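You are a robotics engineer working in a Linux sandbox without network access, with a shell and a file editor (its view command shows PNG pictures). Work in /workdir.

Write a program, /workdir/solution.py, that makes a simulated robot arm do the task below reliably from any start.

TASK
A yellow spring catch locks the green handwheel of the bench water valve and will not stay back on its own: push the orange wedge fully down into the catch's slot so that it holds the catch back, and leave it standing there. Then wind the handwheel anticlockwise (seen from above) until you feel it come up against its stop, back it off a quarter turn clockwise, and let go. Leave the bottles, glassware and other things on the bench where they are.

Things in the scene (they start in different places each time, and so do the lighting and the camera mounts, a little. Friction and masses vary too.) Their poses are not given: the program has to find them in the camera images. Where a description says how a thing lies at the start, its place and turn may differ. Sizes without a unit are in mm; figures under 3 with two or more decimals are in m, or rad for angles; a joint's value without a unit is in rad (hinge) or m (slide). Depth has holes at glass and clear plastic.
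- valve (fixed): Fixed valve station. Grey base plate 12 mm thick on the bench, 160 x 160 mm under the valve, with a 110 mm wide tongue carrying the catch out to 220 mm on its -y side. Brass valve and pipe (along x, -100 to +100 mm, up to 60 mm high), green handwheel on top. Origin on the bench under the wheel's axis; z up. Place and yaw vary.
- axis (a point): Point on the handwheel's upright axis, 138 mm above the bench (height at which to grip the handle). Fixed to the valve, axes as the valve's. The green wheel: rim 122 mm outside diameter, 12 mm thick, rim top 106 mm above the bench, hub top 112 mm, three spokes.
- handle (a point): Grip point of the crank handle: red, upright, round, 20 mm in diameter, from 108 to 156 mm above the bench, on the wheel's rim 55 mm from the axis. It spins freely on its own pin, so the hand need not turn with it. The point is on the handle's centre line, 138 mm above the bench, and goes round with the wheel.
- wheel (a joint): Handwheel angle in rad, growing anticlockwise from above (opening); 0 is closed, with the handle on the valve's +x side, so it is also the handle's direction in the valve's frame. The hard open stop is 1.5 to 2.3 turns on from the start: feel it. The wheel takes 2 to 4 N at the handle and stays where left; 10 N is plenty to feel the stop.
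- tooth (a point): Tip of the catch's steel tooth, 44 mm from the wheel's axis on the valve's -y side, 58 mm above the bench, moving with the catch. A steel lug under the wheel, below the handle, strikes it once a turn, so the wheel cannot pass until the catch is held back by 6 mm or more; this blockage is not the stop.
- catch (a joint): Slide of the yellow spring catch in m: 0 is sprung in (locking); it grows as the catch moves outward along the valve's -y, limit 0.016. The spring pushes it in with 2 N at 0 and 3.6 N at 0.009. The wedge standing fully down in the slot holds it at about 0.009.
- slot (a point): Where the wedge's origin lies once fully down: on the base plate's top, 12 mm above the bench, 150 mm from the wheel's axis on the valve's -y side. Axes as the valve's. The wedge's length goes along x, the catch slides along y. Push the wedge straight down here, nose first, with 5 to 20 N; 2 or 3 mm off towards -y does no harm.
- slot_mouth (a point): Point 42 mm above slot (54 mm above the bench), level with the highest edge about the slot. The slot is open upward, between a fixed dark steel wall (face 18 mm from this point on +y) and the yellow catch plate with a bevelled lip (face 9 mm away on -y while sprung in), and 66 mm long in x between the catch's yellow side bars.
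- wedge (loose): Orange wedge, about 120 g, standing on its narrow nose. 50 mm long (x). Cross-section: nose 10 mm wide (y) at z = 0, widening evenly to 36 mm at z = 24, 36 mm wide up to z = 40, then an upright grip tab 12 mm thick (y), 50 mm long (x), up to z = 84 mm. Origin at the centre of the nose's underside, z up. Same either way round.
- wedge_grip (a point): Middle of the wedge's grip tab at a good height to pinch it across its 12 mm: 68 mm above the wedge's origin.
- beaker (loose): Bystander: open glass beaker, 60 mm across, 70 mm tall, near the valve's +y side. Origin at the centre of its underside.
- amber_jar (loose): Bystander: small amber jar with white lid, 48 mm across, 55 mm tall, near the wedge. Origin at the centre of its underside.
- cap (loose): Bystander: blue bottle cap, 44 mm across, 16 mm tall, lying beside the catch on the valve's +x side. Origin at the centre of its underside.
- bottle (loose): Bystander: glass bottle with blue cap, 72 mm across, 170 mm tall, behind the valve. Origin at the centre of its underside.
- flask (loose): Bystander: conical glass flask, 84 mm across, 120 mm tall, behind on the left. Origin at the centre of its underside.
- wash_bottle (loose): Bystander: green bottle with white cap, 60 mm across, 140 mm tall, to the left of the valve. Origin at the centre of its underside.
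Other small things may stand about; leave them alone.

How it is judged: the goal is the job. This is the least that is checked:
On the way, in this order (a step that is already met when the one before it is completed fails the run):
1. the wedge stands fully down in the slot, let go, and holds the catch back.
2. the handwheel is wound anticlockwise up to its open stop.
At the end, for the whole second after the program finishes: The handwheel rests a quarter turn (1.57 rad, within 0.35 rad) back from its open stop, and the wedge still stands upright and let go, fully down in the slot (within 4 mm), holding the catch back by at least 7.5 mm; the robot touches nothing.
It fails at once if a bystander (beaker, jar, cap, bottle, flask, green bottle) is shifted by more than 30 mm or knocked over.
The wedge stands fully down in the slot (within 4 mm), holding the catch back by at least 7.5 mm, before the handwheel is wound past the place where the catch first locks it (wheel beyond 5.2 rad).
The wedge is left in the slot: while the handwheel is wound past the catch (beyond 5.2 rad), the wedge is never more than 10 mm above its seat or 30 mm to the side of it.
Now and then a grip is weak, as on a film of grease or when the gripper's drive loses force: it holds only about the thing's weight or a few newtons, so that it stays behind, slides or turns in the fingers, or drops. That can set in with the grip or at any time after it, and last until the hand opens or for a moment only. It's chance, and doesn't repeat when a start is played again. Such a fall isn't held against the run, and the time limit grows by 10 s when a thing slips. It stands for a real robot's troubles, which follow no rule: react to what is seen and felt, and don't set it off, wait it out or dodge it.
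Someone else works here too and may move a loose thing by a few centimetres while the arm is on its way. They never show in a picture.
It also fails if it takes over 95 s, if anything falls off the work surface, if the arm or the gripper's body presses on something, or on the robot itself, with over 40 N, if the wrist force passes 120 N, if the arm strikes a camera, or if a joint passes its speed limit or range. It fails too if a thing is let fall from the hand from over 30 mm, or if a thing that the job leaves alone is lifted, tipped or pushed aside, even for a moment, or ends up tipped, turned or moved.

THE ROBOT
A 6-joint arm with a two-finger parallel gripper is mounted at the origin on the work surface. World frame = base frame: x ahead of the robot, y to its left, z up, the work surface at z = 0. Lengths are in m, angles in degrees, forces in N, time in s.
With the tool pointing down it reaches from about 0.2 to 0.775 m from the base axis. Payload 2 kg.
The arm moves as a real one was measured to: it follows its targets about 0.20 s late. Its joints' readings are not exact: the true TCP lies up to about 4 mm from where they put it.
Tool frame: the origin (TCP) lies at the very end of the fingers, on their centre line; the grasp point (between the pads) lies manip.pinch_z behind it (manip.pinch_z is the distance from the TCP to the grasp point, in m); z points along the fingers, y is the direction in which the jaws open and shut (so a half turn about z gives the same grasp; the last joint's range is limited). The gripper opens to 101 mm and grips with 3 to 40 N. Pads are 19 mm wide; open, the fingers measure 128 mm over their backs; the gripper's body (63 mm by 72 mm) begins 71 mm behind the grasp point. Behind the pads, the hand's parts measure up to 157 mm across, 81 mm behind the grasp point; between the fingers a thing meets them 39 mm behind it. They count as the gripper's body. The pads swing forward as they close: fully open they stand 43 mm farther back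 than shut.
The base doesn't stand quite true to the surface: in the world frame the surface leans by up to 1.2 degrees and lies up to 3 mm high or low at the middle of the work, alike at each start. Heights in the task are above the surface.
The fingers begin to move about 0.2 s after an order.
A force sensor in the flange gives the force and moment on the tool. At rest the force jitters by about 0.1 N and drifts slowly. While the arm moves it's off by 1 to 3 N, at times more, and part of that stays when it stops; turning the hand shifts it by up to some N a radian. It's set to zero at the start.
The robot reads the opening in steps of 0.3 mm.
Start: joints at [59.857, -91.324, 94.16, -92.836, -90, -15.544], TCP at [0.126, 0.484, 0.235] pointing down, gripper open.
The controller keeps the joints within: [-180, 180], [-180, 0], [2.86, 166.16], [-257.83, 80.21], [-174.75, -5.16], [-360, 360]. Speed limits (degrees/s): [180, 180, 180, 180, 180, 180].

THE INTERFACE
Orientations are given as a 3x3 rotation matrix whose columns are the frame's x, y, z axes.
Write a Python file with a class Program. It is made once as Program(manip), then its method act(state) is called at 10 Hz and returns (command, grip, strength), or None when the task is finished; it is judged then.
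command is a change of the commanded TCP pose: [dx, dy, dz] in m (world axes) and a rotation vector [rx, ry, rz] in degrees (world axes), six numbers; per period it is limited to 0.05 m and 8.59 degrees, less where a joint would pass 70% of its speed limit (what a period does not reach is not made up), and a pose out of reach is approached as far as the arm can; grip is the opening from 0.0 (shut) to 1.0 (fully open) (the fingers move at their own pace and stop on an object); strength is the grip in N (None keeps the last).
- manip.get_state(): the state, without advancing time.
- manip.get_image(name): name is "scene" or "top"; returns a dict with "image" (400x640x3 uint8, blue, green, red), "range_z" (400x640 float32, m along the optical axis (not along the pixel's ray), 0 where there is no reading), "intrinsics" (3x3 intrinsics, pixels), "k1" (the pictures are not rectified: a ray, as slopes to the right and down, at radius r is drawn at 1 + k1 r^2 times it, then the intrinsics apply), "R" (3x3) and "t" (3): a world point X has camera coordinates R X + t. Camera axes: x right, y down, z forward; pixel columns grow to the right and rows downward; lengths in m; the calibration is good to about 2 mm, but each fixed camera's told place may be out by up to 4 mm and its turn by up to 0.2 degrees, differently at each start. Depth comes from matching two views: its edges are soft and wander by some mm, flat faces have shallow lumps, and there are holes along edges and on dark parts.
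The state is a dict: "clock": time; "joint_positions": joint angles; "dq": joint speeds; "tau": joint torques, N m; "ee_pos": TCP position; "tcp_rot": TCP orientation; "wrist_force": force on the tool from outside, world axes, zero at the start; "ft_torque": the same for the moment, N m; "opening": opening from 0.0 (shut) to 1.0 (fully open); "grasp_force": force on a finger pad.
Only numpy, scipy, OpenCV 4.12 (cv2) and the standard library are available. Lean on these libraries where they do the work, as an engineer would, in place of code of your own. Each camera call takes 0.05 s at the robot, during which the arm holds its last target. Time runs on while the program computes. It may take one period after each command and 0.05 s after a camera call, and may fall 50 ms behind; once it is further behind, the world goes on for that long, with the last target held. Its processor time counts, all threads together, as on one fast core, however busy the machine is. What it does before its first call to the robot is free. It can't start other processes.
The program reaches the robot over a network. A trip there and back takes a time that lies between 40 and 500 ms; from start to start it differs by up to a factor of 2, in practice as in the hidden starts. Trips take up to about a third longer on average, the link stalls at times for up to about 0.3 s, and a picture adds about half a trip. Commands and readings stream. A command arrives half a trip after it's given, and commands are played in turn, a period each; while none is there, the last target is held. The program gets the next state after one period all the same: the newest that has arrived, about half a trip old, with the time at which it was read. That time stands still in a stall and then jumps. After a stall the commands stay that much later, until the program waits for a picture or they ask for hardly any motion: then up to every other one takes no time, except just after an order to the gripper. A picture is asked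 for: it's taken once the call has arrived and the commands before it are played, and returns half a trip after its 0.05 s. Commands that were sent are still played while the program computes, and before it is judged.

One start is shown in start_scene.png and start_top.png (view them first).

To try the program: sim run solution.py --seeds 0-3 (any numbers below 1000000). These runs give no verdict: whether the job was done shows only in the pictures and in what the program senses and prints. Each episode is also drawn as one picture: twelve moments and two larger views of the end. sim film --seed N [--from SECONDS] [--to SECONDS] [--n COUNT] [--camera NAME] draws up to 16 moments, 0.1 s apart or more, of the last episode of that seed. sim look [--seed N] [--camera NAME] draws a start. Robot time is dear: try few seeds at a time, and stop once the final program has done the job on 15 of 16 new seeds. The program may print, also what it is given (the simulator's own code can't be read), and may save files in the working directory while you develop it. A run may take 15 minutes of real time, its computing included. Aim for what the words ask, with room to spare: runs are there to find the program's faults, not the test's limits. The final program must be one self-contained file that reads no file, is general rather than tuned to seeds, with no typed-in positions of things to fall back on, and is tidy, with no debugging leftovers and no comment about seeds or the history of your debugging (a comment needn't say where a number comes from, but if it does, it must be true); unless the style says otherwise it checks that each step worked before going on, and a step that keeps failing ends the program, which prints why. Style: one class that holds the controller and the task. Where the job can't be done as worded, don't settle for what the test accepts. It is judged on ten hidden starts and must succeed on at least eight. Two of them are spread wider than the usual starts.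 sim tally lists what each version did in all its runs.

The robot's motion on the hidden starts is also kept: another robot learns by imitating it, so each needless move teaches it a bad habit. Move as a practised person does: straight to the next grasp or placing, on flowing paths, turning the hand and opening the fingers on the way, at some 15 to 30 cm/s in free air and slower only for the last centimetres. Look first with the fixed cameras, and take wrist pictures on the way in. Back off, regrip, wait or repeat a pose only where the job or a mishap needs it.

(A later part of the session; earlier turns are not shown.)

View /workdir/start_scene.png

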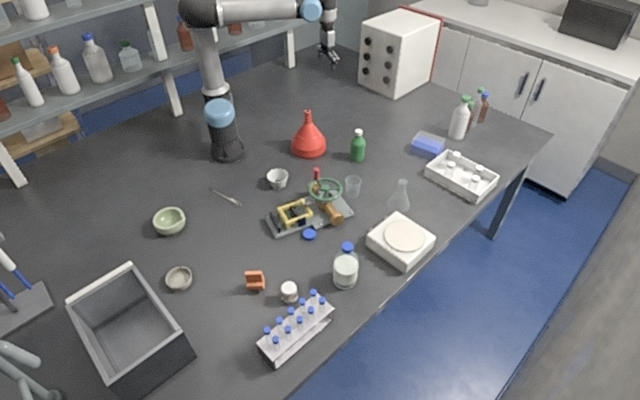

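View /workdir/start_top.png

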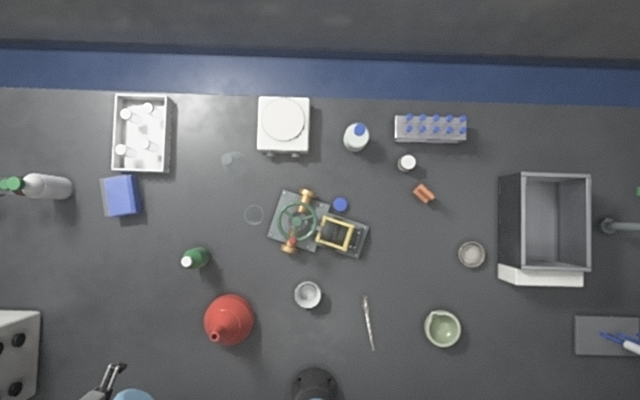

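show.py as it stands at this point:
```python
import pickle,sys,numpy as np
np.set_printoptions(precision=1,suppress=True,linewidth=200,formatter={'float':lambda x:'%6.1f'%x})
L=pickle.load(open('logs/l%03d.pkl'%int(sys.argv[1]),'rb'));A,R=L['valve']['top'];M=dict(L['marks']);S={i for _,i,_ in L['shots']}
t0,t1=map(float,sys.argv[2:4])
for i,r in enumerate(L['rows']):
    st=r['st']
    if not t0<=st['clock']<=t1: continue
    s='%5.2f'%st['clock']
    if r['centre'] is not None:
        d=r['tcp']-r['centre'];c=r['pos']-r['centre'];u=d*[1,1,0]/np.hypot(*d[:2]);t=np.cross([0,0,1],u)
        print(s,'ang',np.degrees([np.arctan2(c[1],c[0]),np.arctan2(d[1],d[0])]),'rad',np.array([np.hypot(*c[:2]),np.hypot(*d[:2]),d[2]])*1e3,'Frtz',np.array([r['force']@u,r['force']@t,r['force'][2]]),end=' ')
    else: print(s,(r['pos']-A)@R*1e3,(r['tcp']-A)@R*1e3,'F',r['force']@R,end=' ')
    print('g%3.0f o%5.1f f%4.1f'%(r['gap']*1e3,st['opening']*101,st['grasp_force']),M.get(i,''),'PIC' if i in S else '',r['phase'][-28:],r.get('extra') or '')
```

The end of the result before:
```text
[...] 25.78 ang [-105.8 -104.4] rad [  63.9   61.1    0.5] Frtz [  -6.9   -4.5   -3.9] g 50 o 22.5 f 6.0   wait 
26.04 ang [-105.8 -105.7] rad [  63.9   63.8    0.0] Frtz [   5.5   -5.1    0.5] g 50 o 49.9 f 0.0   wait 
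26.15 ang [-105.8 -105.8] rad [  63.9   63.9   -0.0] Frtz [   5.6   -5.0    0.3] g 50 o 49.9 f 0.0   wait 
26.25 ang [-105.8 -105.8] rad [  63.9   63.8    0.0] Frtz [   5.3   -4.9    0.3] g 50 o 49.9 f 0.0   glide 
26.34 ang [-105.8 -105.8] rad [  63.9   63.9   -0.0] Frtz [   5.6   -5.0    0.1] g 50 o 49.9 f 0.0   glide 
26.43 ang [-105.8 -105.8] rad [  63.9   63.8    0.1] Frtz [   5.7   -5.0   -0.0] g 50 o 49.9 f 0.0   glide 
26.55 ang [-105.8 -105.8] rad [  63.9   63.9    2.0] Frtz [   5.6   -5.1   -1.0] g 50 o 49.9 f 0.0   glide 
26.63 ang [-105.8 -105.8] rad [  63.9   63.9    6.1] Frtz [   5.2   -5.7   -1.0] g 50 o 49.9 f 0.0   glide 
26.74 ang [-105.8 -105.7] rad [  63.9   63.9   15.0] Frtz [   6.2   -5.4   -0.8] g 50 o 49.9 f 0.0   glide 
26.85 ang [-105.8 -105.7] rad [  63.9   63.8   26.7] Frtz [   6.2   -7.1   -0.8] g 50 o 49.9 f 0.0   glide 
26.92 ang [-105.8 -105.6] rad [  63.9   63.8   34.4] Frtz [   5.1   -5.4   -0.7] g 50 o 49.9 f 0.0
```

View /workdir/pics/film_11_0.png

```bash
cd /workdir; cat > shots.py <<'E'
import pickle,sys,numpy as np,cv2
rows=[]
for k in sys.argv[1:]:
    L=pickle.load(open('logs/l%03d.pkl'%int(k),'rb'))
    for n,i,f in L['shots'][2:]:
        p=L['rows'][min(i,len(L['rows'])-1)]['pos']-[0,0,.04];c=f['intrinsics']@(f['R']@p+f['t']);u,v=(c[:2]/c[2]).astype(int)
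        im=cv2.resize(cv2.getRectSubPix(f['image'],(120,100),(int(u),int(v))),None,fx=4,fy=4,interpolation=cv2.INTER_CUBIC)
        cv2.putText(im,'%s %.1f'%(k,L['rows'][min(i,len(L['rows'])-1)]['st']['clock']),(5,20),0,.7,(0,255,255),2);rows.append(im)
while len(rows)%4: rows.append(0*rows[0])
cv2.imwrite('v.png',np.vstack([np.hstack(rows[i:i+4]) for i in range(0,len(rows),4)]))
E
python3 shots.py 0; sim film --seed 0 --from 10.5 --to 17 --n 6
```

View /workdir/v.png

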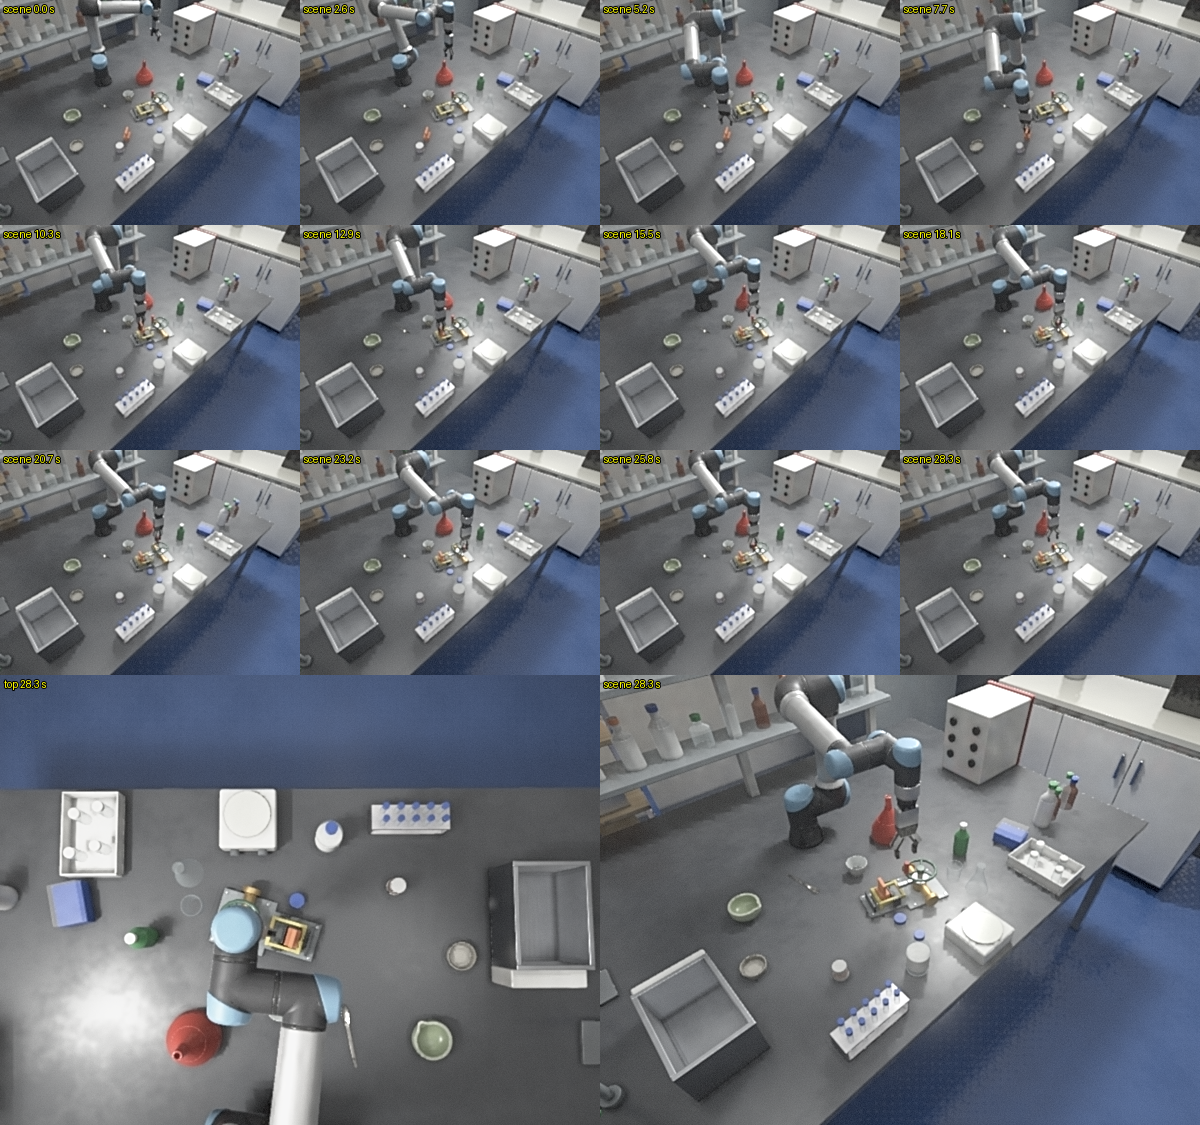

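```text
picture: /workdir/pics/part_0_0.png
```

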